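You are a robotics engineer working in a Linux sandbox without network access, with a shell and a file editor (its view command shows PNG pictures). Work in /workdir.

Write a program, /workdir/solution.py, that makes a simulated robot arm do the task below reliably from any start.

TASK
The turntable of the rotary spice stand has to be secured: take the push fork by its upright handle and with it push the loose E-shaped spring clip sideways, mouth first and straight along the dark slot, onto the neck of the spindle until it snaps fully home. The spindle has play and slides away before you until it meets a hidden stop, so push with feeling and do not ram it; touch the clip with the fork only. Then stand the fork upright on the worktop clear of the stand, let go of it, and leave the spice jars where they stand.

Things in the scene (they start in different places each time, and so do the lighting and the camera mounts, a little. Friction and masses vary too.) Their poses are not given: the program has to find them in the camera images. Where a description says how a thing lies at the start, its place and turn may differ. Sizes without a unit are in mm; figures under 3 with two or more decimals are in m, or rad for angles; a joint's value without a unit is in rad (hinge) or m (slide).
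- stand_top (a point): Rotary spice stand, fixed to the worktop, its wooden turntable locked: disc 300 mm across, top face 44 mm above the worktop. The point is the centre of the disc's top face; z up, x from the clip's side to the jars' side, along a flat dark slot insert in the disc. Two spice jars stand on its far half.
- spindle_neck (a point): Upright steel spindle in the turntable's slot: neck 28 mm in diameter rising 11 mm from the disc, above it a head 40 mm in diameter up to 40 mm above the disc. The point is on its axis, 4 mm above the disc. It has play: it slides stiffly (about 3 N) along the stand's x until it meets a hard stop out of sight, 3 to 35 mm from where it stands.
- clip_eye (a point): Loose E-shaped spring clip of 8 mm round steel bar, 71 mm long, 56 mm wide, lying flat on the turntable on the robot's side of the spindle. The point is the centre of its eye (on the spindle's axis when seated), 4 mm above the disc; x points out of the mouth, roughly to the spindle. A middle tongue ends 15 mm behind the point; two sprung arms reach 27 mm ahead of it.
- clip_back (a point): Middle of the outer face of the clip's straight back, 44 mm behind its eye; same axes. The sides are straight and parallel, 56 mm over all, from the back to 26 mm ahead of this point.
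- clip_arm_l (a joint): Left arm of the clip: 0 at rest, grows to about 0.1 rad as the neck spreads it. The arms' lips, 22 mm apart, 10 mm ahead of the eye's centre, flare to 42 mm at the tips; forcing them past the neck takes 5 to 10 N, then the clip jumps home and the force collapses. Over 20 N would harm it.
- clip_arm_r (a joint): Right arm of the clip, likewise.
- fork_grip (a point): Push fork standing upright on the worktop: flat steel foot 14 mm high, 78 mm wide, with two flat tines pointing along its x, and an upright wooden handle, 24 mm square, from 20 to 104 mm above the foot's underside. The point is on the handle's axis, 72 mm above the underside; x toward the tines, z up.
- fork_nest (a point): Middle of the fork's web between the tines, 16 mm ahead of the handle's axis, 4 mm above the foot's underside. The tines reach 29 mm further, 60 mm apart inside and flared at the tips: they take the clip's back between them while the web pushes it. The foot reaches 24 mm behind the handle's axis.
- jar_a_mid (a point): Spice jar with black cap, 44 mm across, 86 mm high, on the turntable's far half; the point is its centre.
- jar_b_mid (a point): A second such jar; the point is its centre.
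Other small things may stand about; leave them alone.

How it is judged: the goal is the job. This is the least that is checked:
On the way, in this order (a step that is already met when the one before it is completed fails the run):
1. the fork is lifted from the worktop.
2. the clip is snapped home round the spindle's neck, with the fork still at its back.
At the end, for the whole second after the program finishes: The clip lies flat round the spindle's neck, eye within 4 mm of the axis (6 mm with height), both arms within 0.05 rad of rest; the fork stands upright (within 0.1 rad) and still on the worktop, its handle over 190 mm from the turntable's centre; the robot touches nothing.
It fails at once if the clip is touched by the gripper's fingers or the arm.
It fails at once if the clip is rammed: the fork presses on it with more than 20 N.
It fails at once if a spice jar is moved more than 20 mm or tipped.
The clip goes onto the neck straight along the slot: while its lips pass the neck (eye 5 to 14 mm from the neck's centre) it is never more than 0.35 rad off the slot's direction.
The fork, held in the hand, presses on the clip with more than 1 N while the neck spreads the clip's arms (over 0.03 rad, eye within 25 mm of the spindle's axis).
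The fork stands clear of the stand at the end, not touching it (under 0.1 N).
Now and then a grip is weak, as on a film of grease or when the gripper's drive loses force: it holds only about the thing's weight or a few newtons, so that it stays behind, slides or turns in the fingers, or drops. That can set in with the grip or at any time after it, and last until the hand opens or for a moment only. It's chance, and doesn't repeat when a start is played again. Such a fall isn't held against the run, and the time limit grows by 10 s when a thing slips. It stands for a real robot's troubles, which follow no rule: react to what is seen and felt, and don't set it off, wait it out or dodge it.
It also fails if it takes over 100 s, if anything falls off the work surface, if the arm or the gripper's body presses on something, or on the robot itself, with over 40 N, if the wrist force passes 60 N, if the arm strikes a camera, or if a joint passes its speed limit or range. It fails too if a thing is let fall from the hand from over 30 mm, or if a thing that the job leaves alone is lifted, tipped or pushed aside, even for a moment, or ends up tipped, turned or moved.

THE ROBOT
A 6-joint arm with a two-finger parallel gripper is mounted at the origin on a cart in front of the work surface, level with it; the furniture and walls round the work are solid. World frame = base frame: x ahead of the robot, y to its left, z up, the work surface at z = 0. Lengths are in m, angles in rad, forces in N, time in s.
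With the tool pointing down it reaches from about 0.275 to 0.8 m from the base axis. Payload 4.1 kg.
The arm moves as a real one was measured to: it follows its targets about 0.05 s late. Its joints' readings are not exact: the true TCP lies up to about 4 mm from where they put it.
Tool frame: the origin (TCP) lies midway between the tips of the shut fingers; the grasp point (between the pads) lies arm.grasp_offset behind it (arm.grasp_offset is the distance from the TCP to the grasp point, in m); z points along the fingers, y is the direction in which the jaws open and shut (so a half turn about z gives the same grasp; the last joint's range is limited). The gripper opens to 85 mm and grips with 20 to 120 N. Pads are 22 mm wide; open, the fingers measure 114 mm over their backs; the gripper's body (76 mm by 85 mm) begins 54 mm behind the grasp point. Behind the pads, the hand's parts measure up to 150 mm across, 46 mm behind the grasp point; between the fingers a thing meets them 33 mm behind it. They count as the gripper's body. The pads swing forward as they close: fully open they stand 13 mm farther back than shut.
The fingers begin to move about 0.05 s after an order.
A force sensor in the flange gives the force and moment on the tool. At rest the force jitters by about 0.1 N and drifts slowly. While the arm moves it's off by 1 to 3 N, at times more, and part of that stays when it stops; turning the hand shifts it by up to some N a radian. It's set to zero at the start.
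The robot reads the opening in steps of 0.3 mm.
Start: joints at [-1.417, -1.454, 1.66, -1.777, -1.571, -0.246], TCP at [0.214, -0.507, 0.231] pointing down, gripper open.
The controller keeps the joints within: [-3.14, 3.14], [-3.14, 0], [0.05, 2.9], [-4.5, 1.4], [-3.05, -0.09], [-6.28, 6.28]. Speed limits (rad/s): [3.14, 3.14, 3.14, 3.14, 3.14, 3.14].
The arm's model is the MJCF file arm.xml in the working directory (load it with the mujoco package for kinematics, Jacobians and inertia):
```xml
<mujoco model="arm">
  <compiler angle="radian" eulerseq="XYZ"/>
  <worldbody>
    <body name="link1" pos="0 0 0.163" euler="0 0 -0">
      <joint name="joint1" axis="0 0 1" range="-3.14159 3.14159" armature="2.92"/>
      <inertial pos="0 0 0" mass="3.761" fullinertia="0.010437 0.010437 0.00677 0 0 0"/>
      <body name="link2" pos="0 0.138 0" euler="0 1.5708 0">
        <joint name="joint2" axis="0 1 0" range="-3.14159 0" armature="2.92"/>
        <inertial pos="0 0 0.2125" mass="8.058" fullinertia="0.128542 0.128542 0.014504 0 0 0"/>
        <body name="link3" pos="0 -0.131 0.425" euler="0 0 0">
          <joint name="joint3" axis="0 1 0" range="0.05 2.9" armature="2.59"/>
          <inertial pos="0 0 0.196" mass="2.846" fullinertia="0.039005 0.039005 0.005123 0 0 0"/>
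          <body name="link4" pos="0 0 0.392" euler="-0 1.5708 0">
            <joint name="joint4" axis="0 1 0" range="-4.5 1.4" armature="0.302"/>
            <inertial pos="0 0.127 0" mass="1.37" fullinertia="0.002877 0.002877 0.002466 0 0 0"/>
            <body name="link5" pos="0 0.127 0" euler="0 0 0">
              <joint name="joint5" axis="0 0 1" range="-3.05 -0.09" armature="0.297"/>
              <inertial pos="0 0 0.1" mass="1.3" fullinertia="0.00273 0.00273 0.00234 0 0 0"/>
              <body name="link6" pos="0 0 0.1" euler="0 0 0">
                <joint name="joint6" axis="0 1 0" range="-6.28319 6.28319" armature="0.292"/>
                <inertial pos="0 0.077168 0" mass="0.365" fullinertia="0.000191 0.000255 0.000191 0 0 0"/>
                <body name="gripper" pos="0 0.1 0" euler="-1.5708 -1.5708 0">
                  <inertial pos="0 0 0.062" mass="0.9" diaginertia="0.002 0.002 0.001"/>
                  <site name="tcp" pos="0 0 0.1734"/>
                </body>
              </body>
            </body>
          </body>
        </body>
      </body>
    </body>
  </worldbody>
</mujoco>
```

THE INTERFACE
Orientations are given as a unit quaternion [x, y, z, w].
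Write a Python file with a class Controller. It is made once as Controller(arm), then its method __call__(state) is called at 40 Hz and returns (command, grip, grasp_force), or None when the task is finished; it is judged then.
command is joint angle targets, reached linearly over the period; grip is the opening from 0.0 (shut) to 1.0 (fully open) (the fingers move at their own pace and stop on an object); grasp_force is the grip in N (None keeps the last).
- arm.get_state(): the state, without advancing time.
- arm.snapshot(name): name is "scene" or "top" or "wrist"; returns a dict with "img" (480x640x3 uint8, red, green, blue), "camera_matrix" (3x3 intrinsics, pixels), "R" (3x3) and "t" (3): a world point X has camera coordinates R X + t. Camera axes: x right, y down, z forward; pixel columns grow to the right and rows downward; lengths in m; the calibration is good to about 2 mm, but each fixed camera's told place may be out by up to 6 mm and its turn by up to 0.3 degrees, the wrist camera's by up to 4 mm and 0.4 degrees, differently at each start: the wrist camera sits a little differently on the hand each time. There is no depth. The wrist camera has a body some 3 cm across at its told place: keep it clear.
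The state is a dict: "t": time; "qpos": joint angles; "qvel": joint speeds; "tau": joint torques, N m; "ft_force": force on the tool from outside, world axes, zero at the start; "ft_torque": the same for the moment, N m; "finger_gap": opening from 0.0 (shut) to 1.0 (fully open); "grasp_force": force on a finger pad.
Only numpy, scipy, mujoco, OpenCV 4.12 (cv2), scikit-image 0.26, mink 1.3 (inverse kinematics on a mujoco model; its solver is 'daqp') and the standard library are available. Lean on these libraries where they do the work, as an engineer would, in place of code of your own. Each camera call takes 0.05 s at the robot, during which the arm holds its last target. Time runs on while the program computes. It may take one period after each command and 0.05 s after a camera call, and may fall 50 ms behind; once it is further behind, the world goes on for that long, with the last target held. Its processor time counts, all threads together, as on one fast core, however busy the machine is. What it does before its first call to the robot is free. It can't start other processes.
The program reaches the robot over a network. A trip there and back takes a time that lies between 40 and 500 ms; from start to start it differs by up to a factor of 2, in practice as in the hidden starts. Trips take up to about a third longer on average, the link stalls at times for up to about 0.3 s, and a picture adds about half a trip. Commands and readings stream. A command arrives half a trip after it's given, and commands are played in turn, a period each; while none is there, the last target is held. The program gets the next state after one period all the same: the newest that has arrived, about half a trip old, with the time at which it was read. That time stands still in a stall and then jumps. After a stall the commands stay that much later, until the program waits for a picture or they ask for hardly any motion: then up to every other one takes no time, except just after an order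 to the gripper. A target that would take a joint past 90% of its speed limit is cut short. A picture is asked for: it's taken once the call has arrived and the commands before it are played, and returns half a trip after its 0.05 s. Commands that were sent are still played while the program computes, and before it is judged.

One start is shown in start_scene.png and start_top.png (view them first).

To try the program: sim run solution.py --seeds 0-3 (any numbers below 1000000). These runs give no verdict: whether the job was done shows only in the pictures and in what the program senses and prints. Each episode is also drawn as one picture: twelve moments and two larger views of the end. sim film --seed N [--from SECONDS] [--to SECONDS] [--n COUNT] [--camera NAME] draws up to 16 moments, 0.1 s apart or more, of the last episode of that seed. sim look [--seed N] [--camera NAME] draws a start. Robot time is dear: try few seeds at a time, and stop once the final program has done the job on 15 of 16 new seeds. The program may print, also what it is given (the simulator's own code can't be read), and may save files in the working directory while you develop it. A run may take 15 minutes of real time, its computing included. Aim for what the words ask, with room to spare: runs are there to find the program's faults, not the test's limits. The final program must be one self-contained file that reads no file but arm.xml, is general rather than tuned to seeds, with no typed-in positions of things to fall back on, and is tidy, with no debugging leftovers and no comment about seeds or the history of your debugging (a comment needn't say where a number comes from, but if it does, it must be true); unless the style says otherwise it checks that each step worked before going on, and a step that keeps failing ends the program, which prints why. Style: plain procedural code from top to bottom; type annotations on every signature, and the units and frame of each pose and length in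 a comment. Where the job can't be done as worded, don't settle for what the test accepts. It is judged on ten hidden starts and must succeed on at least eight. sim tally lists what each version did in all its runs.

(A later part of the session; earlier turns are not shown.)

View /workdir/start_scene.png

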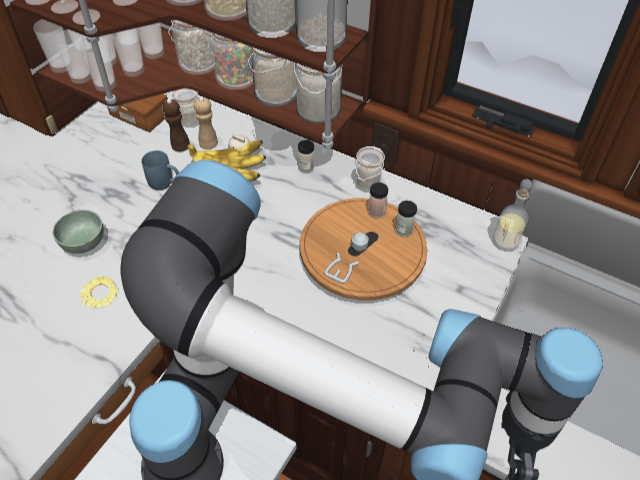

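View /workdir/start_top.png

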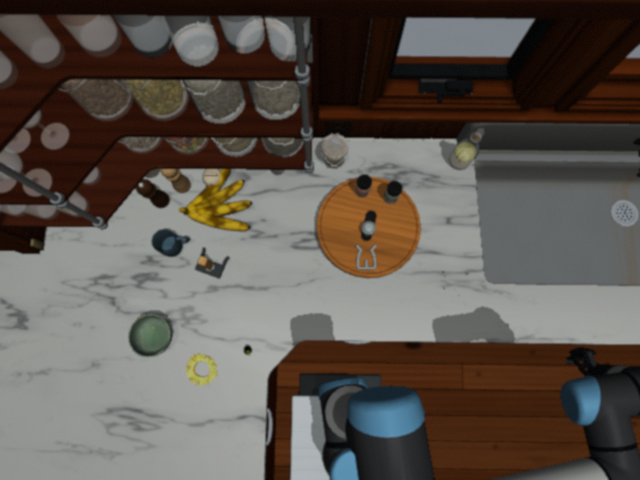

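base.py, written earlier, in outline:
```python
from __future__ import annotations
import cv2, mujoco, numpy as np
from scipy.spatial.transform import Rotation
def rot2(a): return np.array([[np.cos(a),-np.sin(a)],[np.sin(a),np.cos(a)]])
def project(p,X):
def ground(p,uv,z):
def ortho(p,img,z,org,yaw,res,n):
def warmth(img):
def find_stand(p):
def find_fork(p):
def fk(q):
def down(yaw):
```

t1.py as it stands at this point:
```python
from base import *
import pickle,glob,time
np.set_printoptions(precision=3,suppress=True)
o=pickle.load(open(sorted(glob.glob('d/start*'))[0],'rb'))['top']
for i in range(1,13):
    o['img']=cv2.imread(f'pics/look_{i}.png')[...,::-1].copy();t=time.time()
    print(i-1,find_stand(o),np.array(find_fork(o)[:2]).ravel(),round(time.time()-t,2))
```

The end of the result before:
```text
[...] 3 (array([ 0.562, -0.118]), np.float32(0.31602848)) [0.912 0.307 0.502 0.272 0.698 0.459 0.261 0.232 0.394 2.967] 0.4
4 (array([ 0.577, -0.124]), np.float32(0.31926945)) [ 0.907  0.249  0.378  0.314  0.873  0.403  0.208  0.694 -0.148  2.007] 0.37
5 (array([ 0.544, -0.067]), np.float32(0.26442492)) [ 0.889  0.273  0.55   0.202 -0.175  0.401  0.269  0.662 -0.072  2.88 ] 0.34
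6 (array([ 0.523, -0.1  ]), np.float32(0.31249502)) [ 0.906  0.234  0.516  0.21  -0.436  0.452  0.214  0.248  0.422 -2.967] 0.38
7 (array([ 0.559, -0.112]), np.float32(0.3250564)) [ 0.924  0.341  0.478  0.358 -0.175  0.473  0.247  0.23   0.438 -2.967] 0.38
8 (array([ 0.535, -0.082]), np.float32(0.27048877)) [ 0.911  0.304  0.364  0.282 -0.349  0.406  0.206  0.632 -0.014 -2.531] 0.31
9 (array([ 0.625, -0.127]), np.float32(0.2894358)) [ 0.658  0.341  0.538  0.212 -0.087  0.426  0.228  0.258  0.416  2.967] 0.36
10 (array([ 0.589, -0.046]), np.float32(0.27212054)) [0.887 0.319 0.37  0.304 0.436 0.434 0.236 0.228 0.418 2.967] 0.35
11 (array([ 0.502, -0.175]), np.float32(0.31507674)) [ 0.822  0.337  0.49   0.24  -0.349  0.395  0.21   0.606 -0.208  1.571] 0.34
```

```bash
cd /workdir; cat base.py > probe1.py; cat >> probe1.py <<'E'
import pickle
class Controller:
    def __init__(s,arm):
        s.arm=arm; s.st=arm.get_state(); s.q=s.st['qpos'].copy(); x,R=fk(s.q); s.pose=np.r_[x,np.arctan2(R[1,0],R[0,0])]; s.g=1.; s.gen=s.run(); s.log=[]
    def __call__(s,st):
        s.st=st; s.log.append(np.r_[st['t'],fk(st['qpos'])[0],st['ft_force'],st['ft_torque'],st['finger_gap'],st['grasp_force'],s.pose])
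        try: next(s.gen)
        except StopIteration: return None
        return s.q,s.g,100.
    def move(s,goal,T):
        a=s.pose.copy();n=int(T/DT)
        for i in range(1,n+1):
            u=i/n;s.pose=a+(np.array(goal)-a)*(10*u**3-15*u**4+6*u**5);s.q=ik(s.pose,s.q);yield
    def wait(s,T):
        for _ in range(int(T/DT)): yield
    def run(s):
        o={};top=o['top']=s.arm.snapshot('top')
        c,_=find_stand(top);f=np.array(find_fork(top)[0][2:]);print(c,f)
        def snap(n):
            yield from s.wait(.2); o[n]=s.arm.snapshot('wrist'); o[n]['pose']=s.pose.copy()
        yield from s.move([c[0]-.09,c[1],.19,0],2); yield from snap('stand')
        e=rot2(f[2])[:,0]
        yield from s.move([*(f[:2]-.04*e),.17,f[2]],2); yield from snap('fork1')
        yield from s.move([*f[:2],.13,f[2]],.8); yield from snap('fork2')
        s.g=.7
        yield from s.move([*f[:2],.062,f[2]],1); yield from snap('fork3')
        if np.linalg.norm(f[:2]-c)>.23:
            s.g=0; yield from s.wait(1);yield from snap('held')
            yield from s.move([*f[:2],.125,f[2]],1); yield from snap('lift')
            yield from s.move([c[0]-.15,c[1],.125,0],2.5); yield from snap('over')
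            yield from s.wait(.5)
        o['log']=np.array(s.log)
        pickle.dump(o,open(f'd/p1_{int(c[0]*1e3)}_{int(f[0]*1e3)}.pkl','wb'))
E
sim run probe1.py --seeds 0-1; sim run probe1.py --seeds 9;sim run probe1.py --seeds 11; ls -tr d; python -c "
import pickle,glob,cv2,numpy as np,os
for i,f in enumerate(sorted(glob.glob('d/p1*'),key=os.path.getmtime)):
    o=pickle.load(open(f,'rb'));L=[o[k]['img'][...,::-1] if k in o else np.zeros((480,640,3),np.uint8) for k in ('stand','fork1','fork2','fork3','lift','over')]
    cv2.imwrite(f'w{i}.png',np.vstack([np.hstack(L[:3]),np.hstack(L[3:])]))
"
```

View /workdir/w0.png

View /workdir/w1.png

View /workdir/w3.png

```text
seed 0: ran (15.52 s, 0.33 s of it while the program computed)
  peaks (forces smoothed over 0.04 s; joint_speed as a share of its limit): {'wrist_N': 3.73, 'joint_speed': 0.41}
  printed:
    [ 0.607 -0.19 ] [0.422 0.418 0.   ]
seed 1: ran (9.27 s, 0.38 s of it while the program computed)
  peaks (forces smoothed over 0.04 s; joint_speed as a share of its limit): {'wrist_N': 5.9, 'joint_speed': 0.51}
  printed:
    [0.538 0.113] [ 0.484       0.314      -0.52359878]
seed 0 drawn, picture: /workdir/pics/film_4_0.png
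seed 1 drawn, picture: /workdir/pics/film_4_1.png
2 run
seed 9: ran (15.21 s, 0.22 s of it while the program computed)
  peaks (forces smoothed over 0.04 s; joint_speed as a share of its limit): {'wrist_N': 5.31, 'joint_speed': 0.33}
  printed:
    [ 0.673 -0.103] [0.552 0.236 0.   ]
seed 9 drawn, picture: /workdir/pics/film_5_9.png
1 run
seed 11: ran (15.47 s, 0.4 s of it while the program computed)
  peaks (forces smoothed over 0.04 s; joint_speed as a share of its limit): {'wrist_N': 5.43, 'joint_speed': 0.35}
  printed:
    [ 0.544 -0.169] [ 0.518       0.244      -0.26179939]
seed 11 drawn, picture: /workdir/pics/film_6_11.png
1 run
start_1799223512505844278.pkl
start_1799223512531375156.pkl
p1_538_484.pkl
p1_607_422.pkl
p1_673_552.pkl
p1_544_518.pkl
```

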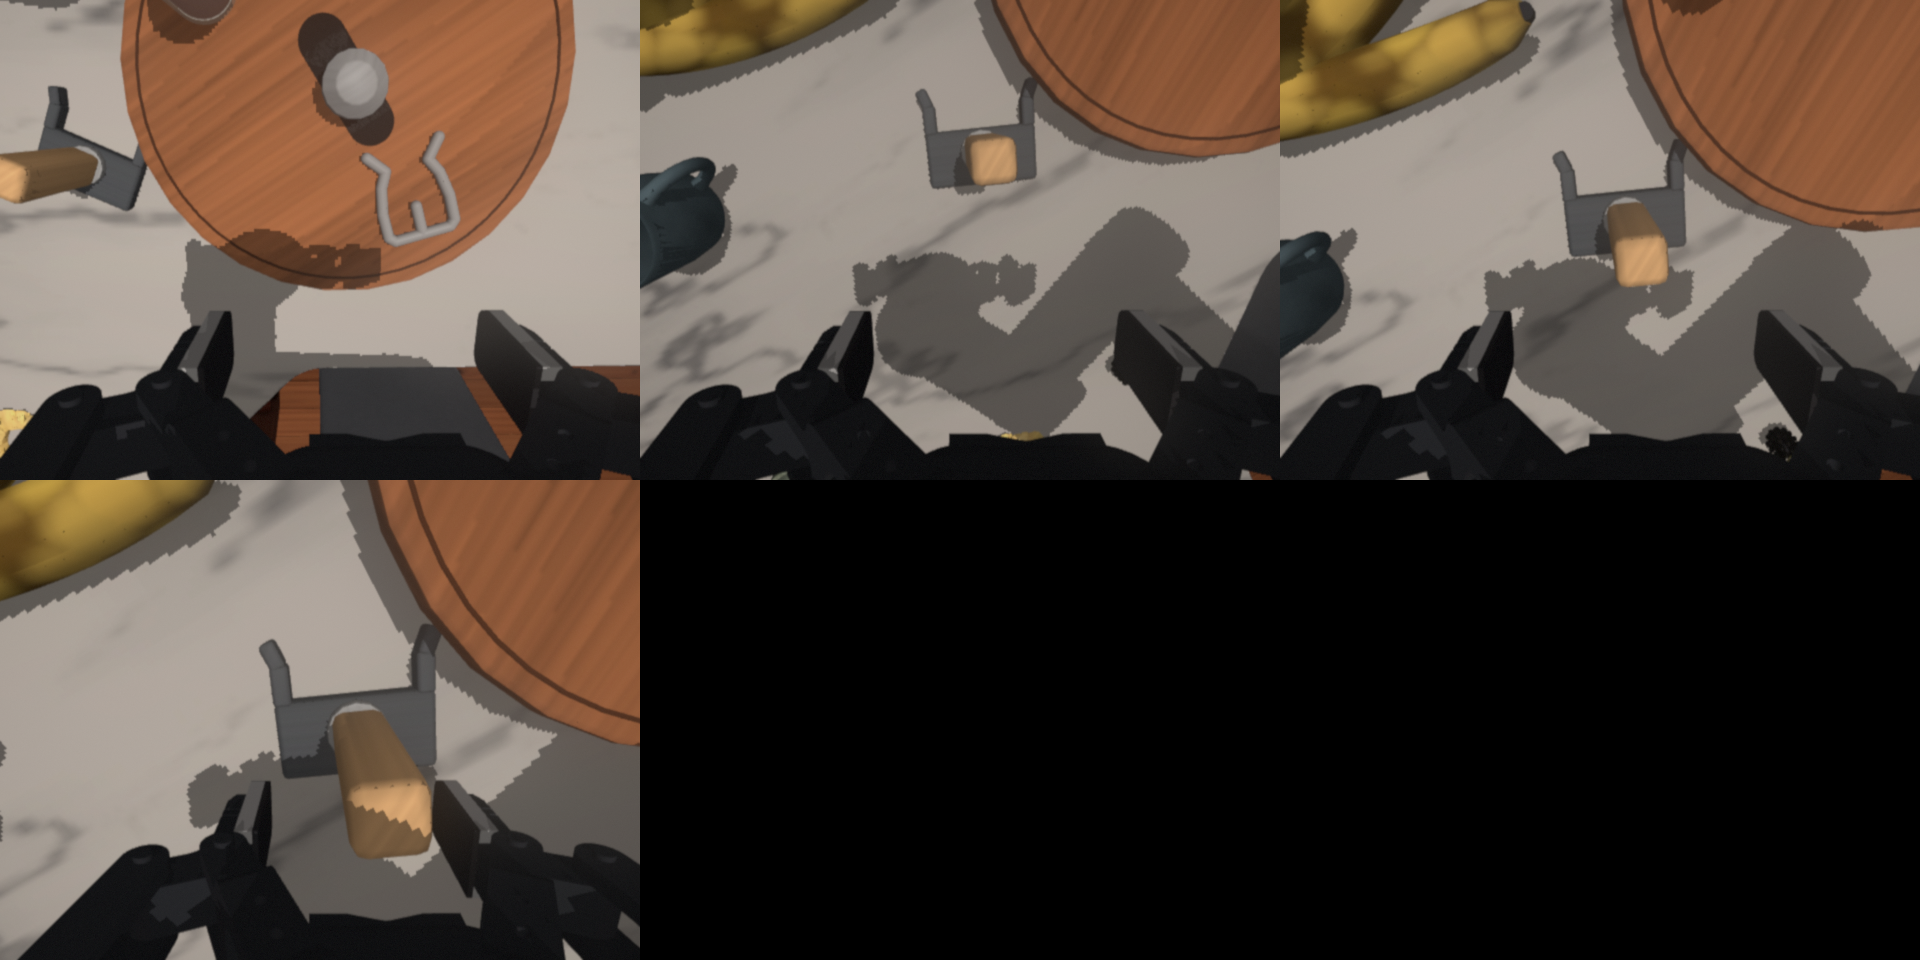

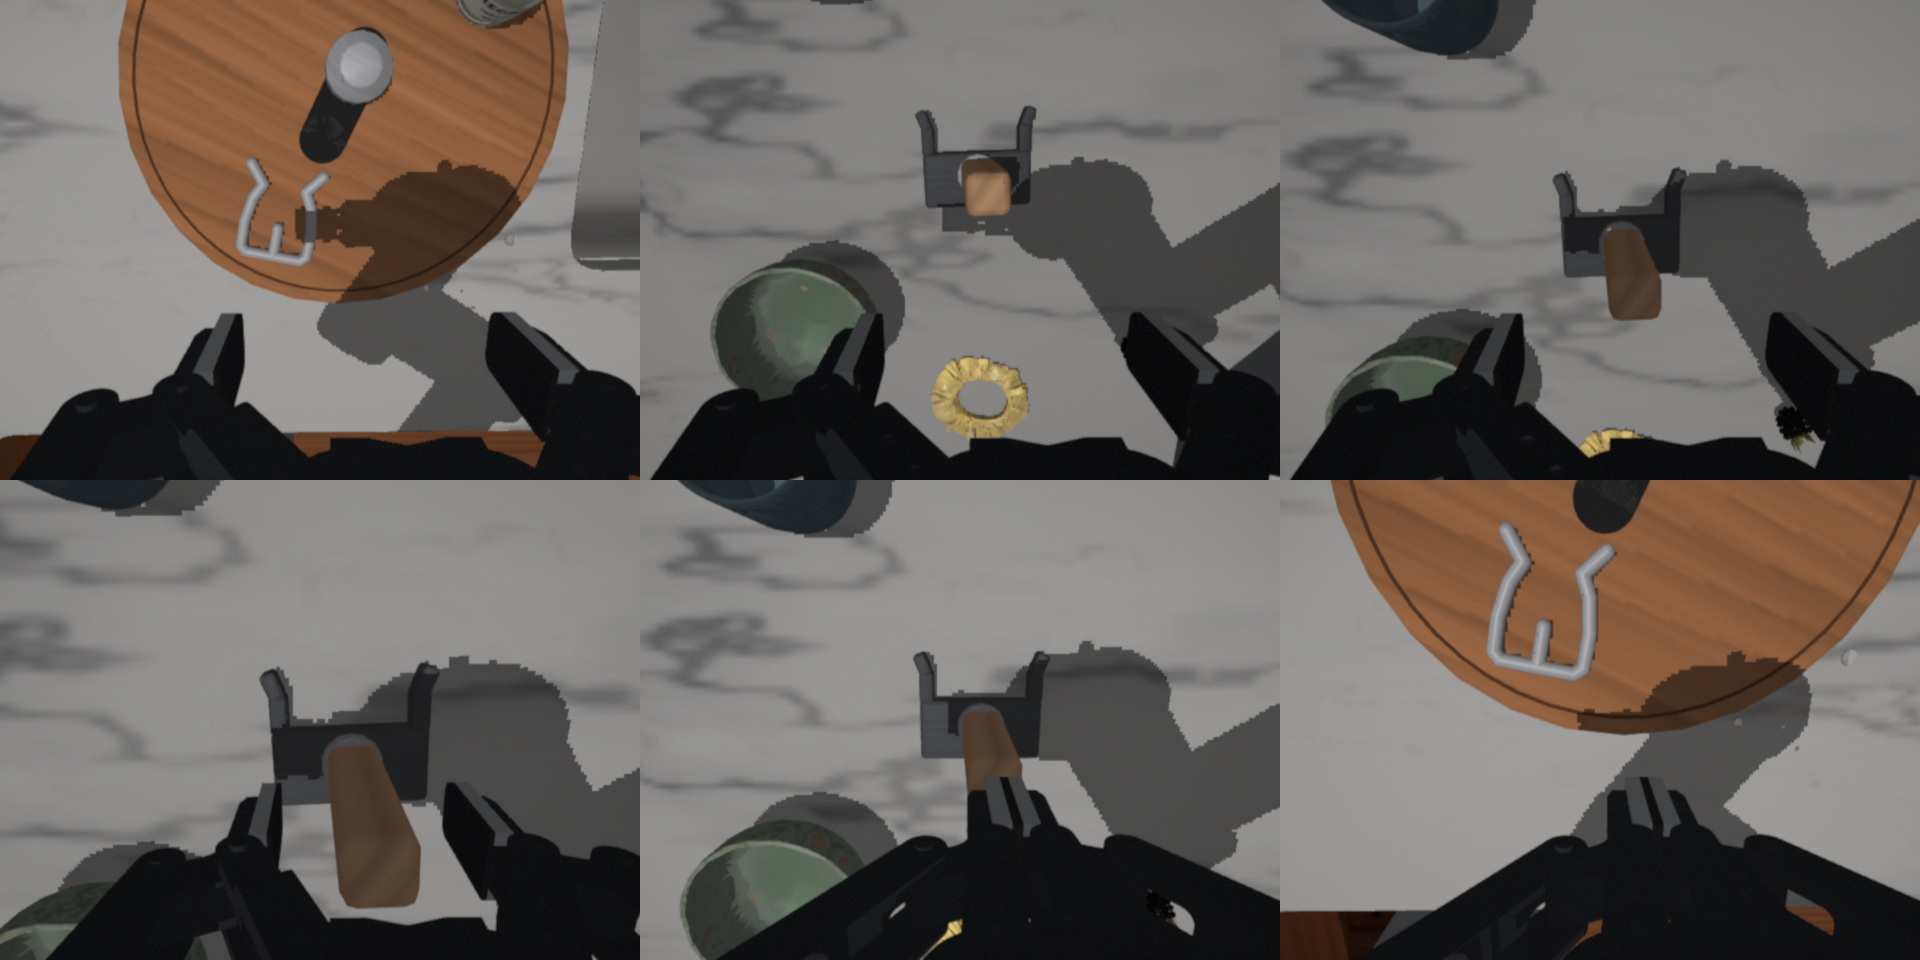

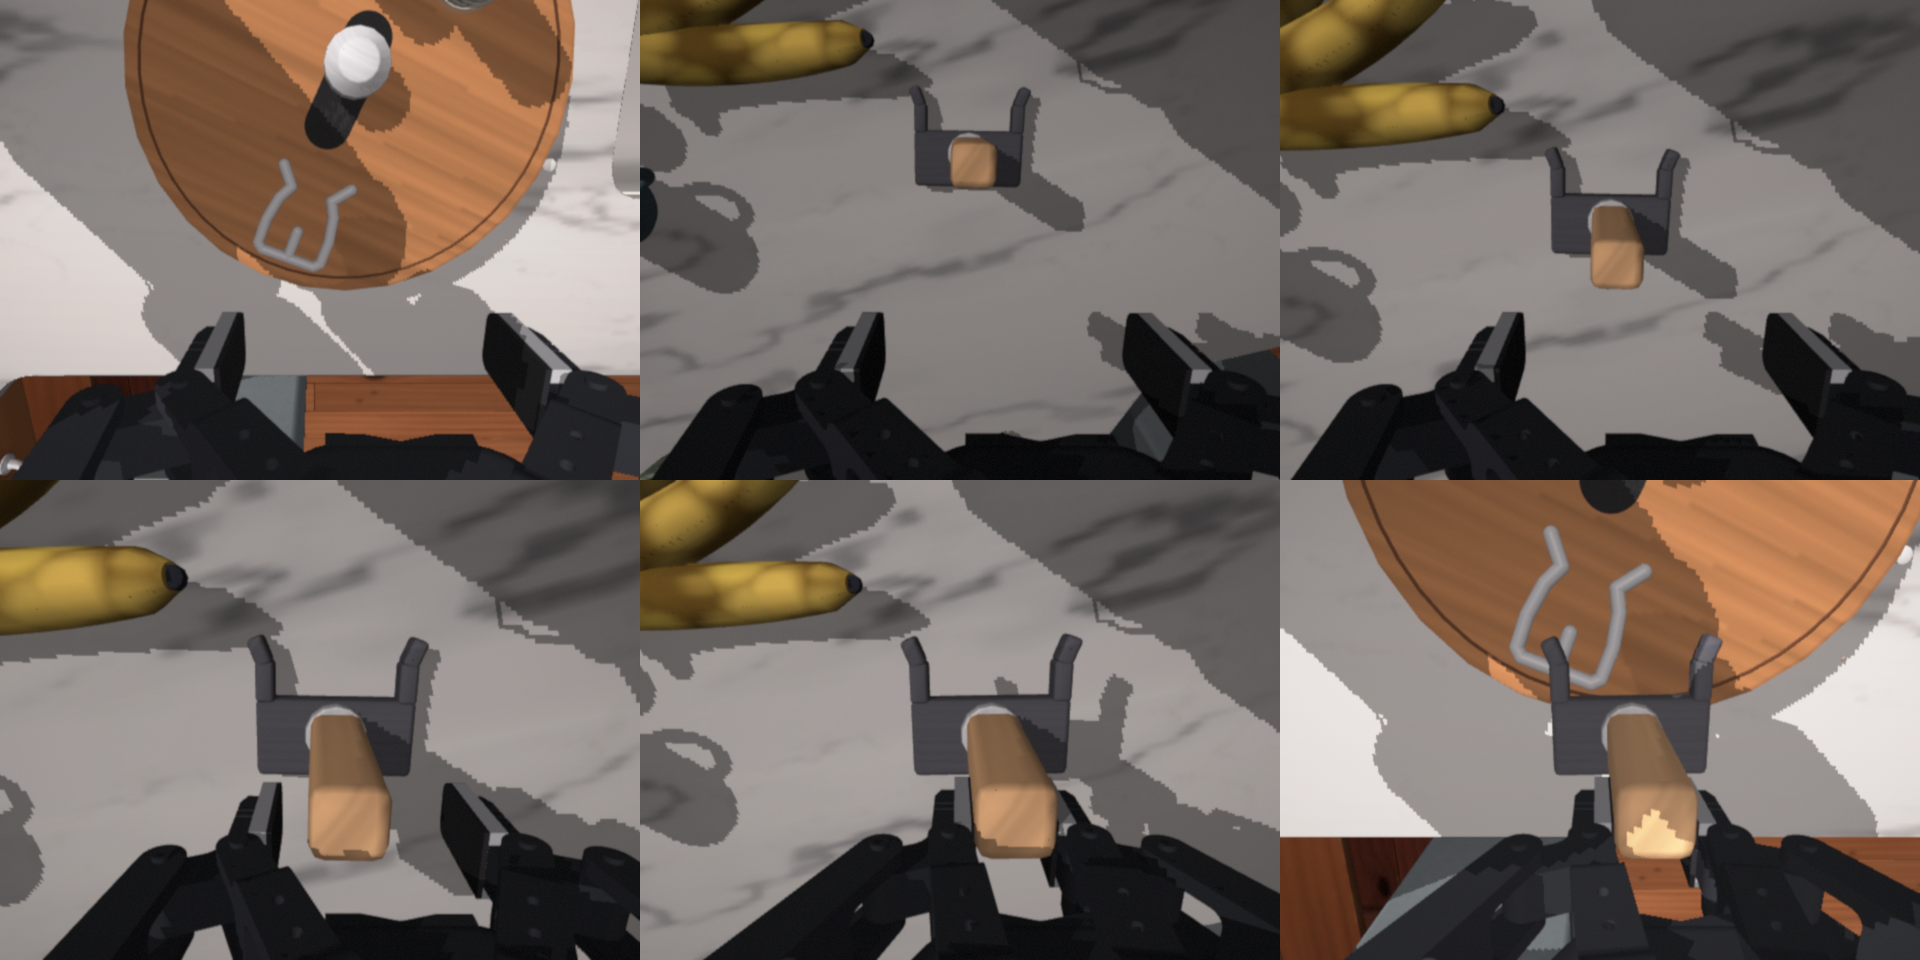

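```bash
cd /workdir; cat > t2.py <<'E'
from base import *
import pickle,glob
np.set_printoptions(precision=3,suppress=True,linewidth=200)
for f in ('607_422','544_518'):
    o=pickle.load(open(f'd/p1_{f}.pkl','rb'));L=o['log']
    print(f);print(L[250:470:7,:12])
def draw(p,z,c,yaw,res=.0002,n=640):
    org=c-rot2(yaw)@np.array([n/2,n/2])*res
    im=ortho(p,p['img'],z,org,yaw,res,(n,n))[...,::-1].copy()
    for k in range(20,n,50): im[k,::3]=(0,255,0); im[::3,k]=(0,255,0)
    return im
o=pickle.load(open(f'd/p1_607_422.pkl','rb'));p=o['over']
a=ground(p,(1538-1280,667-480),.048);b=ground(p,(1558-1280,537-480),.048);y=np.arctan2(*(b-a)[1::-1])
A=draw(p,.048,a[:2]+.04*rot2(y)[:,0],y)
p=o['stand'];a=ground(p,(320,150),.044);b=ground(p,(360,65),.044);y=np.arctan2(*(b-a)[1::-1])
B=draw(p,.044,a[:2]+.035*rot2(y)[:,0],y)
o=pickle.load(open(f'd/p1_544_518.pkl','rb'));p=o['fork3']
a=ground(p,(336,250),.014);C=draw(p,.014,a[:2],p['pose'][3])
cv2.imwrite('m1.png',np.hstack([A,B,C]))
E
python t2.py
```

View /workdir/m1.png

```text
607_422
[[ 7.35   0.422  0.418  0.073 -4.586 -1.862  0.2   -0.061  0.161  0.039  0.699  0.   ]
 [ 7.517  0.422  0.418  0.063 -4.828 -1.84  -0.332 -0.044  0.158  0.04   0.699  0.   ]
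 [ 7.692  0.422  0.418  0.062 -4.522 -1.486  0.067 -0.043  0.142  0.046  0.699  0.   ]
 [ 8.075  0.422  0.418  0.062 -4.523 -1.46  -0.112 -0.048  0.154  0.039  0.673  0.   ]
 [ 8.258  0.422  0.418  0.062 -4.405 -1.62  -0.002 -0.065  0.148  0.033  0.354  0.   ]
 [ 8.417  0.422  0.418  0.062 -4.453 -1.412  2.446 -0.028  0.095  0.035  0.267 97.406]
 [ 8.6    0.422  0.418  0.062 -4.59  -1.893 -0.2    0.045  0.065  0.051  0.28  12.9  ]
 [ 8.775  0.422  0.418  0.062 -4.531 -2.126  0.048 -0.009  0.113  0.031  0.28   5.64 ]
 [ 8.958  0.422  0.418  0.062 -4.585 -2.047  0.221 -0.007  0.116  0.036  0.28   5.62 ]
 [ 9.317  0.422  0.418  0.062 -4.859 -2.119 -0.014  0.003  0.12   0.036  0.28   5.62 ]
 [ 9.45   0.422  0.418  0.062 -4.695 -1.905 -0.414  0.032  0.078  0.037  0.28   5.608]
 [ 9.667  0.422  0.418  0.064 -5.385 -2.144 -0.807  0.121  0.155  0.036  0.28   5.599]
 [ 9.85   0.422  0.418  0.077 -4.926 -1.797 -0.491  0.031  0.164  0.04   0.28   4.057]
 [10.017  0.422  0.418  0.096 -5.649 -1.779 -1.256 -0.132  0.156  0.042  0.28   5.533]
 [10.2    0.422  0.418  0.115 -5.439 -1.88  -0.294 -0.068  0.175  0.048  0.081  0.   ]
 [10.367  0.422  0.418  0.124 -5.365 -2.201  0.233 -0.056  0.169  0.045  0.     0.   ]
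 [10.75   0.422  0.418  0.125 -5.361 -1.655 -0.313 -0.053  0.162  0.041  0.     0.   ]
 [10.925  0.422  0.418  0.125 -5.146 -1.663 -0.517 -0.029  0.168  0.046  0.     0.   ]
 [11.1    0.422  0.413  0.125 -5.178 -1.967 -0.313  0.019  0.175  0.041  0.     0.   ]
 [11.275  0.423  0.395  0.125 -5.836 -1.111  0.056  0.043  0.186  0.047  0.     0.   ]
 [11.442  0.425  0.363  0.125 -5.286 -1.845 -1.095  0.042  0.171  0.047  0.     0.   ]
 [11.617  0.428  0.313  0.125 -5.664 -1.707  0.047  0.031  0.162  0.04   0.     0.   ]
 [11.792  0.432  0.249  0.125 -5.563 -1.713 -0.088 -0.002  0.168  0.04   0.     0.   ]
 [11.967  0.436  0.174  0.125 -4.973 -1.831 -0.597 -0.021  0.174  0.043  0.     0.   ]
 [12.15   0.441  0.091  0.125 -3.928 -2.012 -0.357 -0.056  0.151  0.048  0.     0.   ]
 [12.317  0.445  0.017  0.125 -4.704 -1.623 -0.374 -0.078  0.156  0.04   0.     0.   ]
 [12.5    0.449 -0.056  0.125 -5.25  -1.258 -0.267 -0.107  0.157  0.046  0.     0.   ]
 [12.667  0.452 -0.111  0.125 -5.887 -2.805 -0.405 -0.134  0.159  0.039  0.     0.   ]
 [12.85   0.455 -0.155  0.125 -5.635 -2.375  0.148 -0.138  0.164  0.04   0.     0.   ]
 [13.025  0.456 -0.179  0.125 -4.976 -3.058 -0.107 -0.148  0.168  0.044  0.     0.   ]
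 [13.2    0.457 -0.189  0.125 -5.066 -2.091  0.248 -0.103  0.172  0.035  0.     0.   ]
 [13.367  0.457 -0.19   0.125 -5.399 -1.987 -0.064 -0.067  0.174  0.041  0.     0.   ]]
544_518
[[ 7.408  0.518  0.244  0.073  0.759 -0.187 -0.494  0.006 -0.017 -0.006  0.699  0.   ]
 [ 7.592  0.518  0.244  0.063  1.129  0.201 -0.21   0.006 -0.013 -0.001  0.699  0.   ]
 [ 7.758  0.518  0.244  0.062  1.224  0.069  0.574  0.005 -0.017  0.004  0.699  0.   ]
 [ 8.133  0.518  0.244  0.062  1.391 -0.067  0.011  0.014 -0.017 -0.     0.644  0.   ]
 [ 8.3    0.518  0.244  0.062  1.363  0.973  1.147  0.245 -0.085  0.003  0.354  0.352]
 [ 8.475  0.518  0.244  0.062  1.423  0.036  3.579  0.017 -0.067  0.01   0.264 97.543]
 [ 8.65   0.518  0.244  0.062  1.509  0.003  3.556  0.039 -0.058  0.005  0.264 97.543]
 [ 8.825  0.518  0.244  0.062  1.668  0.119  3.863  0.03  -0.053  0.009  0.264 97.543]
 [ 9.     0.518  0.244  0.062  1.75   0.125  3.602  0.034 -0.066  0.006  0.264 97.543]
 [ 9.342  0.518  0.244  0.062  1.364  0.231  3.604  0.025 -0.063  0.003  0.264 97.543]
 [ 9.517  0.518  0.244  0.062  1.601 -0.06  -1.064  0.042 -0.061 -0.006  0.264 97.763]
 [ 9.7    0.518  0.244  0.068  1.141 -0.131 -2.935  0.018  0.012  0.005  0.264 97.829]
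 [ 9.85   0.518  0.244  0.081  0.792 -0.135 -1.903  0.02   0.009 -0.004  0.264 97.834]
 [10.033  0.518  0.244  0.102  1.14   0.452 -1.929  0.018  0.015  0.01   0.264 97.835]
 [10.217  0.518  0.244  0.119  1.707  0.072 -2.03   0.012  0.018 -0.002  0.264 97.835]
 [10.392  0.518  0.244  0.125  1.457  0.495 -2.43   0.013  0.018  0.011  0.264 97.836]
 [10.75   0.518  0.244  0.125  1.319  0.699 -2.553  0.026  0.02   0.009  0.264 97.836]
 [10.925  0.518  0.244  0.125  1.206  0.486 -2.338  0.047  0.009  0.002  0.264 97.836]
 [11.1    0.517  0.24   0.125  1.087  0.938 -2.462  0.072 -0.004  0.003  0.264 97.837]
 [11.275  0.513  0.229  0.125  1.791  0.61  -2.223  0.093 -0.014  0.001  0.264 97.851]
 [11.45   0.506  0.205  0.125  1.093  0.865 -2.201  0.099 -0.02   0.006  0.264 97.846]
 [11.625  0.496  0.171  0.125  1.381  0.927 -1.922  0.079 -0.009  0.01   0.264 97.838]
 [11.8    0.483  0.127  0.125  2.038  0.313 -1.834  0.057  0.001  0.005  0.264 97.836]
 [11.975  0.467  0.076  0.125  1.204  1.688 -2.215  0.028  0.006  0.013  0.264 97.837]
 [12.15   0.451  0.022  0.125  1.261  1.095 -1.038 -0.007  0.013  0.002  0.264 97.825]
 [12.325  0.435 -0.031  0.125  1.652  0.131 -2.406 -0.038  0.017 -0.004  0.264 97.828]
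 [12.492  0.422 -0.076  0.125  0.913 -0.379 -1.704 -0.068  0.046  0.013  0.264 97.828]
 [12.667  0.41  -0.115  0.125  0.576 -0.21  -3.247 -0.093  0.044 -0.002  0.264 97.83 ]
 [12.85   0.401 -0.145  0.125  1.153  0.608 -2.413 -0.091  0.055  0.008  0.264 97.832]
 [13.025  0.396 -0.162  0.125  1.375 -0.023 -1.895 -0.078  0.045  0.002  0.264 97.834]
 [13.108  0.395 -0.166  0.125  1.13   0.227 -1.611 -0.092  0.04   0.002  0.264 97.836]
 [13.367  0.394 -0.169  0.125  1.162  0.643 -2.398 -0.02   0.026 -0.009  0.264 97.841]]
```

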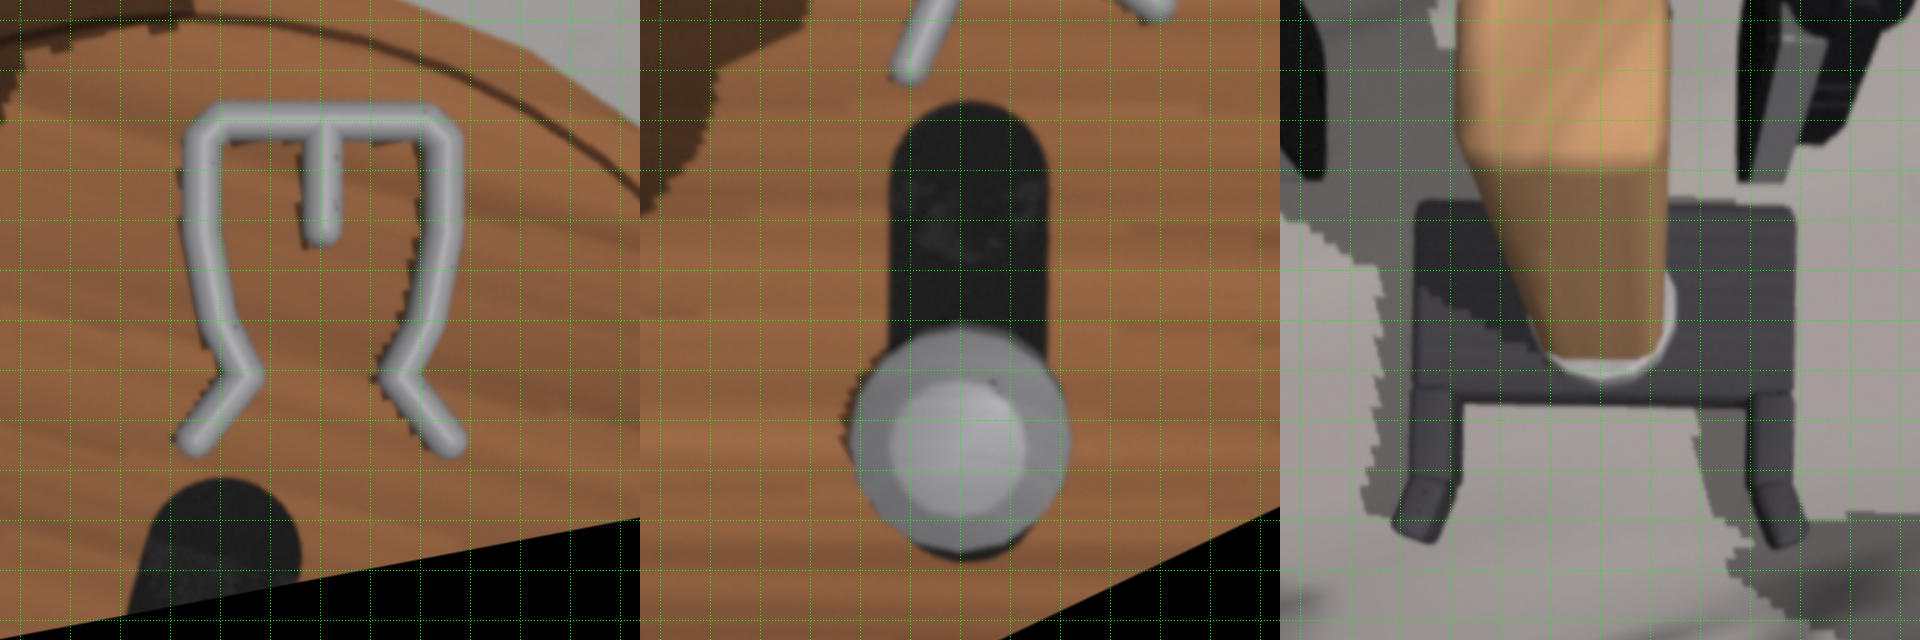

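```bash
cd /workdir; cat > p_vision.py <<'E'
"""Push a spring clip onto the spindle of a spice stand with a hand-held fork.

Lengths are in m, angles in rad, forces in N and times in s. A "pose" is the array
[x, y, z, yaw] of an upright thing, in the world frame unless a comment says otherwise.
"""
from __future__ import annotations

from dataclasses import dataclass, field
from typing import Any, Generator

import cv2
import mujoco
import numpy as np
from scipy.spatial.transform import Rotation

cv2.setNumThreads(1)

Array = np.ndarray
Picture = dict[str, Any]
Steps = Generator[None, None, Any]  # yields once per control period

# ---------------------------------------------------------------- the parts

DISC_RADIUS = 0.150   # m
DISC_TOP = 0.044      # m, world z
EYE_TO_BACK = 0.044   # m, clip frame, along -x
EYE_TO_TIPS = 0.027   # m, clip frame, along +x
AXIS_TO_WEB = 0.016   # m, fork frame, along +x
HANDLE_TOP = 0.104    # m, fork frame, above the underside
HANDLE_WIDTH = 0.024  # m
FULL_OPENING = 0.085  # m, between the pads


class StepFailed(Exception):
    """A step did not work; the message says why."""


class Slipped(StepFailed):
    """The fork is no longer firm in the hand."""


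# ---------------------------------------------------------------- poses

def rot(yaw: float) -> Array:
    """Planar rotation by yaw (rad)."""
    return np.array([[np.cos(yaw), -np.sin(yaw)], [np.sin(yaw), np.cos(yaw)]])


def wrap(angle: float) -> float:
    """The same angle within -pi..pi (rad)."""
    return (angle + np.pi) % (2 * np.pi) - np.pi


def shifted(pose: Array, x: float = 0.0, y: float = 0.0, z: float = 0.0, yaw: float = 0.0) -> Array:
    """The pose moved by x, y, z (m) and yaw (rad) in its own frame."""
    return pose + np.r_[rot(pose[3]) @ (x, y), z, yaw]


def relative(pose: Array, frame: Array) -> Array:
    """A world pose as seen in the frame of another world pose (m, rad)."""
    return np.r_[rot(-frame[3]) @ (pose - frame)[:2], pose[2] - frame[2], wrap(pose[3] - frame[3])]


def apart(a: Array, b: Array) -> float:
    """Horizontal distance between two poses (m)."""
    return float(np.hypot(*(a - b)[:2]))


# ---------------------------------------------------------------- outlines

@dataclass
class Outline:
    """Points on the rim of a prism, in the frame of the thing."""
    points: Array   # m, n x 2
    normals: Array  # n x 2, outward
    low: float      # m, z of the rim's lower edge
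    high: float     # m, z of the rim's upper edge


def along(start: tuple[float, float], end: tuple[float, float], offset: float = 0.0) -> Array:
    """Rows [x, y, nx, ny] of an edge (mm, thing's frame), moved to its right by offset (mm)."""
    step = np.subtract(end, start)
    length = np.hypot(*step)
    normal = np.array([step[1], -step[0]]) / length
    count = max(2, round(length / 2))
    points = start + np.outer((np.arange(count) + 0.5) / count, step) + offset * normal
    return np.c_[points, np.tile(normal, (count, 1))]


def arc(x: float, radius: float, first: float, last: float, count: int) -> Array:
    """Rows [x, y, nx, ny] of an arc about (x, 0) (mm, thing's frame) between two angles (rad)."""
    angles = first + (last - first) * (np.arange(count) + 0.5) / count
    normals = np.c_[np.cos(angles), np.sin(angles)]
    return np.c_[(x, 0) + radius * normals, normals]


def symmetric(half: list[Array], low: float, high: float) -> Outline:
    """An outline from the edges of one half (mm), mirrored in y; low and high in m."""
    rows = np.vstack(half)
    rows = np.vstack([rows, rows * (1, -1, 1, -1)])
    return Outline(rows[:, :2] / 1000, rows[:, 2:], low, high)


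def bar(start: tuple[float, float], end: tuple[float, float]) -> Array:
    """Both edges of a piece of the clip's 8 mm bar, from its centre line (mm, clip frame)."""
    return np.vstack([along(start, end, 4), along(end, start, 4)])


# Each frame has its origin on the surface that the thing stands on: below the handle's
# axis, the clip's eye, the spindle's axis and the disc's centre.
FORK = symmetric([along((-24, -20), (-24, -37)), along((-22, -38.5), (30, -38.5)),
                  along((32, -39.3), (40, -42.5)), along((42.3, -42), (44.7, -36)),
                  along((43, -34.3), (34, -30.7)), along((32, -30), (17, -30)),
                  along((16, -29), (16, 0))], 0.001, 0.013)
CLIP = symmetric([along((-40, 0), (-40, -20), 4), along((-40, -17), (-40, -6), 4),
                  along((-34, 0), (-19, 0), 4), bar((-33, -24), (-18, -24)),
                  bar((-17, -23.8), (0, -20.6)), bar((2, -19.8), (8, -16.3)),
                  bar((13.5, -17.4), (23.3, -25.2))], 0.004, 0.004)
SLOT = symmetric([along((-30, -16), (30, -16)), arc(30, 16, -np.pi / 2, 0, 10),
                  arc(-30, 16, -np.pi, -np.pi / 2, 10)], 0.0, 0.0)
SPINDLE = symmetric([arc(0, 20, 0, np.pi, 30)], 0.011, 0.030)
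DISC = symmetric([arc(0, 149.5, 0, np.pi, 60)], -0.010, 0.0)


# ---------------------------------------------------------------- vision

def warmth(image: Array) -> Array:
    """Redness whatever the light: about 0.4 on wood, 0 on steel, marble and the slot."""
    red, blue = image[..., 0].astype(np.float32), image[..., 2].astype(np.float32)
    return (red - blue) / (red + blue + 10)


def shade(image: Array, channel: int) -> Array:
    """Logarithm of one colour channel, so that contrast is the same in light and shadow."""
    return np.log(image[..., channel].astype(np.float32) + 10)


def likeness(image: Array, outline: Outline) -> Array:
    """A map that falls, by about 1, from the inside of the thing to its surroundings."""
    if outline is FORK:
        return -shade(image, 0) - warmth(image)
    if outline is CLIP:
        return 0.3 * shade(image, 2) - 2 * warmth(image)
    if outline is SLOT:
        return -0.5 * shade(image, 0) - warmth(image)
    if outline is SPINDLE:
        return 0.7 * shade(image, 2) - warmth(image)
    return 2.5 * warmth(image)


def camera_place(picture: Picture) -> Array:
    """The camera's position (m, world)."""
    return -picture["R"].T @ picture["t"]


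def sample(picture: Picture, values: Array, points: Array) -> Array:
    """The map's values at an a x b x 3 array of points (m, world); NaN outside the picture."""
    rays = (points @ picture["R"].T + picture["t"]) @ picture["camera_matrix"].T
    pixels = (rays[..., :2] / rays[..., 2:]).astype(np.float32)
    return cv2.remap(values, pixels, None, cv2.INTER_LINEAR, borderValue=np.nan)


def grid(centre: Array, cells: int, cell: float) -> Array:
    """A level square of points (m, world) reaching that many cells (m each) from the centre."""
    i, j = np.mgrid[-cells:cells + 1, -cells:cells + 1]
    return centre[:3] + cell * np.dstack([i, j, 0 * i])


def search(picture: Picture, values: Array, outline: Outline, centre: Array, reach: float,
           yaws: Array, cell: float) -> tuple[Array, float]:
    """The pose within reach (m) of the centre (m, world) with the most contrast on the outline."""
    cells = int(reach / cell)
    margin = int(np.hypot(*outline.points.T).max() / cell) + 4
    level = centre[:3] + (0, 0, (outline.low + outline.high) / 2)
    plan = sample(picture, values, grid(level, cells + margin, cell))
    strides = np.array([len(plan), 1])
    offsets = np.mgrid[-cells:cells + 1, -cells:cells + 1].reshape(2, -1).T
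    places = (offsets + cells + margin) @ strides
    points, normals = outline.points[::2] / cell, 1.3 * outline.normals[::2]
    best_pose, best_score = np.zeros(4), -np.inf
    for yaw in yaws:
        inside = np.rint((points - normals) @ rot(yaw).T).astype(int) @ strides
        outside = np.rint((points + normals) @ rot(yaw).T).astype(int) @ strides
        contrast = plan.take(inside[:, None] + places) - plan.take(outside[:, None] + places)
        scores = np.nansum(np.clip(contrast, -0.5, 0.5), axis=0) / (0.5 * len(points))
        if scores.max() > best_score:
            best_pose = np.r_[centre[:2] + cell * offsets[scores.argmax()], centre[2], yaw]
            best_score = float(scores.max())
    return best_pose, best_score


def refine(picture: Picture, values: Array, outline: Outline, pose: Array,
           free: str) -> tuple[Array, float]:
    """Fit the outline to the edges near it. free names the unknowns among x, y, z and r (yaw).

    Returns the pose and the share of the outline that lies on an edge.
    """
    pose = pose.copy()
    columns = ["xyzr".index(name) for name in free]
    camera = camera_place(picture)
    rows = np.arange(len(outline.points))
    for span, tolerance in ((0.004, 0.002), (0.003, 0.001), (0.002, 0.0007), (0.002, 0.0006)):  # m
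        arms, normals = outline.points @ rot(pose[3]).T, outline.normals @ rot(pose[3]).T
        away = np.sum(normals * (pose[:2] + arms - camera[:2]), axis=1)
        heights = pose[2] + np.where(away < 0, outline.low, outline.high)
        offsets = np.arange(-span - 0.0006, span + 0.0007, 0.0002)  # m, along the normals
        points = (np.c_[pose[:2] + arms, heights][:, None]
                  + np.c_[normals, 0 * away][:, None] * offsets[:, None])
        profiles = sample(picture, values, points)
        drops = np.nan_to_num(profiles[:, :-6] - profiles[:, 6:])
        peaks = drops.argmax(axis=1)
        strength = drops[rows, peaks]
        crest = np.clip(drops - 0.7 * strength[:, None], 0, None)
        crest *= np.abs(np.arange(drops.shape[1]) - peaks[:, None]) <= 4
        misses = crest @ offsets[3:-3] / (crest.sum(axis=1) + 1e-9)
        seen = strength > 0.15
        jacobian = np.c_[normals, away / (camera[2] - heights),
                         arms[:, 0] * normals[:, 1] - arms[:, 1] * normals[:, 0]][:, columns]
        change = np.zeros(len(columns))
        for _ in range(6):
            weights = seen / (1 + ((misses - jacobian @ change) / tolerance) ** 2)
            change = np.linalg.lstsq(jacobian * weights[:, None], misses * weights, rcond=1e-3)[0]
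        pose[columns] += change
    return pose, float(np.mean(seen & (np.abs(misses - jacobian @ change) < 0.0008)))


def locate(picture: Picture, outline: Outline, guess: Array, reach: float, turn: float,
           free: str) -> tuple[Array, float]:
    """Search within reach (m) and turn (rad) of the guessed pose, then refine."""
    values = likeness(picture["img"], outline)
    yaws = guess[3] + np.linspace(-turn, turn, 2 * int(turn / 0.06) + 1)
    pose, _ = search(picture, values, outline, guess, reach, yaws, 0.0015)
    return refine(picture, values, outline, pose, free)


def spot_stand(picture: Picture) -> Array:
    """Rough pose of the disc's top, yaw unknown, from the top camera."""
    cell = 0.004  # m
    points = grid(np.array([0.0, 0.0, DISC_TOP]), 240, cell)
    wood = np.nan_to_num(sample(picture, np.clip(warmth(picture["img"]), 0, 0.4), points))
    radii = np.linalg.norm(grid(np.zeros(3), 44, cell), axis=2) - DISC_RADIUS
    inside, outside = (radii < 0) & (radii > -0.03), (radii > 0.002) & (radii < 0.022)
    scores = cv2.filter2D(wood, -1, inside / inside.sum() - outside / outside.sum())
    if scores.max() < 0.15:
        raise StepFailed("the top camera does not show the turntable")
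    return np.r_[points.reshape(-1, 3)[scores.argmax()], 0.0]


def support(place: Array, stand: Array) -> float:
    """World z (m) of the surface below a place."""
    return DISC_TOP if apart(place, stand) < DISC_RADIUS else 0.0


def spot_fork(picture: Picture, stand: Array) -> Array:
    """Rough pose of the fork on the worktop: a bright wooden spot above a dark forked foot."""
    image = picture["img"]
    points = grid(np.array([0.0, 0.0, HANDLE_TOP]), 280, 0.003)
    tan = np.clip(warmth(image), 0, 0.35) * np.clip(image[..., 0] / np.float32(60) - 1, 0, 1)
    tan = np.nan_to_num(sample(picture, tan, points))
    ring = (21 ** 2 * cv2.blur(tan, (21, 21)) - 13 ** 2 * cv2.blur(tan, (13, 13))) / (21 ** 2 - 13 ** 2)
    spots = cv2.blur(tan, (5, 5)) - ring
    peaks = (spots == cv2.dilate(spots, np.ones((11, 11)))) & (spots > 0.05)
    values = -shade(image, 0) - warmth(image)
    yaws = np.linspace(-np.pi, np.pi, 60, endpoint=False)
    found = [search(picture, values, FORK, place * (1, 1, 0), 0.007, yaws, 0.003)
             for place in points[peaks][np.argsort(-spots[peaks])][:20]
             if apart(place, stand[:3]) > DISC_RADIUS]
    if DEBUG: print(sorted([round(f[1],2) for f in found])[::-1][:3])
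    pose, score = max(found, key=lambda item: item[1], default=(stand, 0.0))
    if score < 0.5:
        raise StepFailed("the top camera does not show the fork standing on the worktop")
    return pose

E
cat > t3.py <<'E'
import p_vision as V
from p_vision import *
V.DEBUG=1
import pickle,glob,time
np.set_printoptions(precision=4,suppress=True,linewidth=200)
o=pickle.load(open('d/p1_607_422.pkl','rb'))['top']
for i in range(1,13):
    o['img']=cv2.imread(f'pics/look_{i}.png')[...,::-1].copy();t=time.time()
    s=spot_stand(o);print(i-1,s,spot_fork(o,s),round(time.time()-t,2))
for f in sorted(glob.glob('d/p1*')):
    o=pickle.load(open(f,'rb'));s=spot_stand(o['top']);k=spot_fork(o['top'],s);print(f,s,k)
    p=o['stand'];t=time.time()
    d=refine(p,likeness(p['img'],DISC),DISC,search(p,likeness(p['img'],DISC),DISC,s,.024,[0],.003)[0],'xyz');print('disc',d)
    sl=locate(p,SLOT,d[0],.004,np.pi/2,'xyr');print('slot',sl)
    c=locate(p,CLIP,shifted(sl[0],-.08),.04,.7,'xyzr');print('clip',relative(c[0],sl[0]),c[1])
    c=locate(p,SPINDLE,sl[0],.04,0,'xy');print('sp',relative(c[0],sl[0]),c[1],time.time()-t)
    for n in ('fork1','fork2','fork3','held','lift','over'):
        if n in o:
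            g=k if n not in('lift','over') else o[n]['pose']-(0,0,.062,0)
            r=locate(o[n],FORK,g,.02,.2,'xyzr');print(n,r,relative(r[0],o[n]['pose']))
    if 'over' in o: 
        c=locate(o['over'],CLIP,shifted(sl[0],-.08),.04,.7,'xyzr');print('clip',relative(c[0],sl[0]),c[1])
E
python t3.py
```

```text
[0.77, 0.42, 0.41]
0 [ 0.608 -0.188  0.044  0.   ] [0.42 0.42 0.   0.  ] 0.11
[0.78, 0.41, 0.32]
1 [0.572 0.132 0.044 0.   ] [ 0.516   0.33    0.     -0.4189] 0.07
[0.88, 0.41, 0.38]
2 [0.656 0.004 0.044 0.   ] [0.51 0.27 0.   0.  ] 0.08
[0.96, 0.47, 0.41]
3 [ 0.6   -0.1    0.044  0.   ] [0.534 0.288 0.    0.733] 0.08
[0.9, 0.49, 0.41]
4 [ 0.612 -0.108  0.044  0.   ] [0.405  0.33   0.     0.8378] 0.08
[0.9, 0.4, 0.39]
5 [ 0.58  -0.052  0.044  0.   ] [ 0.582   0.222   0.     -0.2094] 0.08
[0.88, 0.4, 0.36]
6 [ 0.56  -0.084  0.044  0.   ] [ 0.549   0.228   0.     -0.4189] 0.08
[0.82, 0.56, 0.46]
7 [ 0.596 -0.096  0.044  0.   ] [ 0.51    0.378   0.     -0.1047] 0.08
[0.91, 0.46, 0.42]
8 [ 0.572 -0.068  0.044  0.   ] [ 0.396   0.3     0.     -0.4189] 0.07
[0.93, 0.47, 0.35]
9 [ 0.664 -0.112  0.044  0.   ] [0.57  0.228 0.    0.   ] 0.07
[0.85, 0.44, 0.34]
10 [ 0.624 -0.028  0.044  0.   ] [0.399  0.318  0.     0.5236] 0.07
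[0.81, 0.44, 0.43]
11 [ 0.54  -0.16   0.044  0.   ] [ 0.525   0.258   0.     -0.3142] 0.07
[0.79, 0.38, 0.32]
d/p1_538_484.pkl [0.54  0.112 0.044 0.   ] [ 0.483   0.312   0.     -0.4189]
disc (array([0.5459, 0.1064, 0.0415, 0.    ]), 0.5916666666666667)
slot (array([0.5456, 0.1064, 0.0415, 0.5764]), 0.72)
clip [-0.0784 -0.0021  0.004  -0.2838] 1.0
sp [-0.0049  0.      0.      0.    ] 1.0 0.030530691146850586
fork1 (array([ 0.4926,  0.3046,  0.0027, -0.4265]), 0.9191176470588235) [ 0.0522 -0.0038 -0.1673  0.0971]
fork2 (array([ 0.4919,  0.3041,  0.0021, -0.4254]), 0.7867647058823529) [ 0.0118 -0.0047 -0.1279  0.0982]
fork3 (array([ 0.4915,  0.3041,  0.0015, -0.4259]), 0.7867647058823529) [ 0.0114 -0.0049 -0.0605  0.0977]
[0.83, 0.45, 0.44]
d/p1_544_518.pkl [ 0.544 -0.172  0.044  0.   ] [ 0.522   0.249   0.     -0.3142]
disc (array([ 0.5513, -0.1766,  0.0398,  0.    ]), 0.5916666666666667)
slot (array([ 0.5512, -0.1758,  0.0398, -0.4352]), 0.7)
clip [-0.0877 -0.0103  0.0038  0.0737] 1.0
sp [0.0095 0.0003 0.     0.    ] 0.95 0.03166604042053223
fork1 (array([ 0.529 ,  0.2464,  0.0005, -0.281 ]), 0.8382352941176471) [ 0.05    0.0052 -0.1695 -0.0192]
fork2 (array([ 0.5285,  0.2463,  0.0004, -0.2812]), 0.7647058823529411) [ 0.0095  0.005  -0.1296 -0.0194]
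fork3 (array([ 0.5282,  0.2469, -0.0001, -0.2811]), 0.7647058823529411) [ 0.0091  0.0054 -0.0621 -0.0193]
held (array([ 0.5269,  0.2394, -0.0001, -0.25  ]), 0.7720588235294118) [ 0.0097 -0.0021 -0.0621  0.0118]
lift (array([ 0.5264,  0.2394,  0.0622, -0.2473]), 0.7647058823529411) [ 0.0093 -0.0023 -0.0628  0.0145]
over (array([ 0.4034, -0.1711,  0.0621,  0.014 ]), 0.7794117647058824) [ 0.0094 -0.0021 -0.0629  0.014 ]
clip [-0.0884 -0.0094  0.003   0.0746] 0.9342105263157895
[0.77, 0.41, 0.41]
d/p1_607_422.pkl [ 0.608 -0.188  0.044  0.   ] [0.423 0.42  0.    0.   ]
disc (array([ 0.6046, -0.1936,  0.0419,  0.    ]), 0.625)
slot (array([ 0.6046, -0.1938,  0.0419, -0.454 ]), 0.69)
clip [-0.0813  0.0065  0.0042  0.2615] 1.0
sp [ 0.0171 -0.0001  0.      0.    ] 1.0 0.02955770492553711
fork1 (array([0.4178, 0.4167, 0.0025, 0.0301]), 0.8161764705882353) [ 0.0358 -0.0013 -0.1675  0.0301]
fork2 (array([0.4171, 0.4158, 0.0019, 0.0382]), 0.7426470588235294) [-0.0049 -0.0022 -0.1281  0.0382]
fork3 (array([0.4167, 0.4155, 0.0016, 0.0374]), 0.7573529411764706) [-0.0053 -0.0025 -0.0604  0.0374]
held (array([ 0.4167,  0.4163,  0.0018, -0.0016]), 0.7279411764705882) [-0.0053 -0.0017 -0.0602 -0.0016]
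lift (array([ 0.424 ,  0.4141,  0.0329, -0.0019]), 0.45588235294117646) [ 0.002  -0.0039 -0.0921 -0.0019]
over (array([ 0.4605, -0.2053,  0.0735,  0.0224]), 0.18382352941176472) [ 0.0035 -0.0153 -0.0515  0.0224]
clip [-0.0817  0.0069  0.0037  0.2614] 1.0
[0.93, 0.43, 0.39]
d/p1_673_552.pkl [ 0.672 -0.104  0.044  0.   ] [0.552 0.237 0.    0.   ]
disc (array([ 0.6725, -0.1109,  0.0428,  0.    ]), 0.6166666666666667)
slot (array([ 0.6718, -0.1105,  0.0428,  0.3164]), 0.7)
clip [-0.078   0.0121  0.0035 -0.0386] 1.0
sp [0.016  0.0001 0.     0.    ] 0.9 0.029432296752929688
fork1 (array([0.5503, 0.2302, 0.0032, 0.033 ]), 0.8676470588235294) [ 0.0383 -0.0058 -0.1668  0.033 ]
fork2 (array([0.5497, 0.2297, 0.0024, 0.0328]), 0.7720588235294118) [-0.0023 -0.0063 -0.1276  0.0328]
fork3 (array([0.5489, 0.23  , 0.0021, 0.031 ]), 0.7352941176470589) [-0.0031 -0.006  -0.0599  0.031 ]
held (array([0.5494, 0.2334, 0.0022, 0.0072]), 0.7573529411764706) [-0.0026 -0.0026 -0.0598  0.0072]
lift (array([0.5491, 0.2334, 0.0646, 0.005 ]), 0.7573529411764706) [-0.0029 -0.0026 -0.0604  0.005 ]
over (array([ 0.5202, -0.1055,  0.0646,  0.0036]), 0.7573529411764706) [-0.0028 -0.0025 -0.0604  0.0036]
clip [-0.0782  0.013   0.0036 -0.0386] 0.9407894736842105
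```

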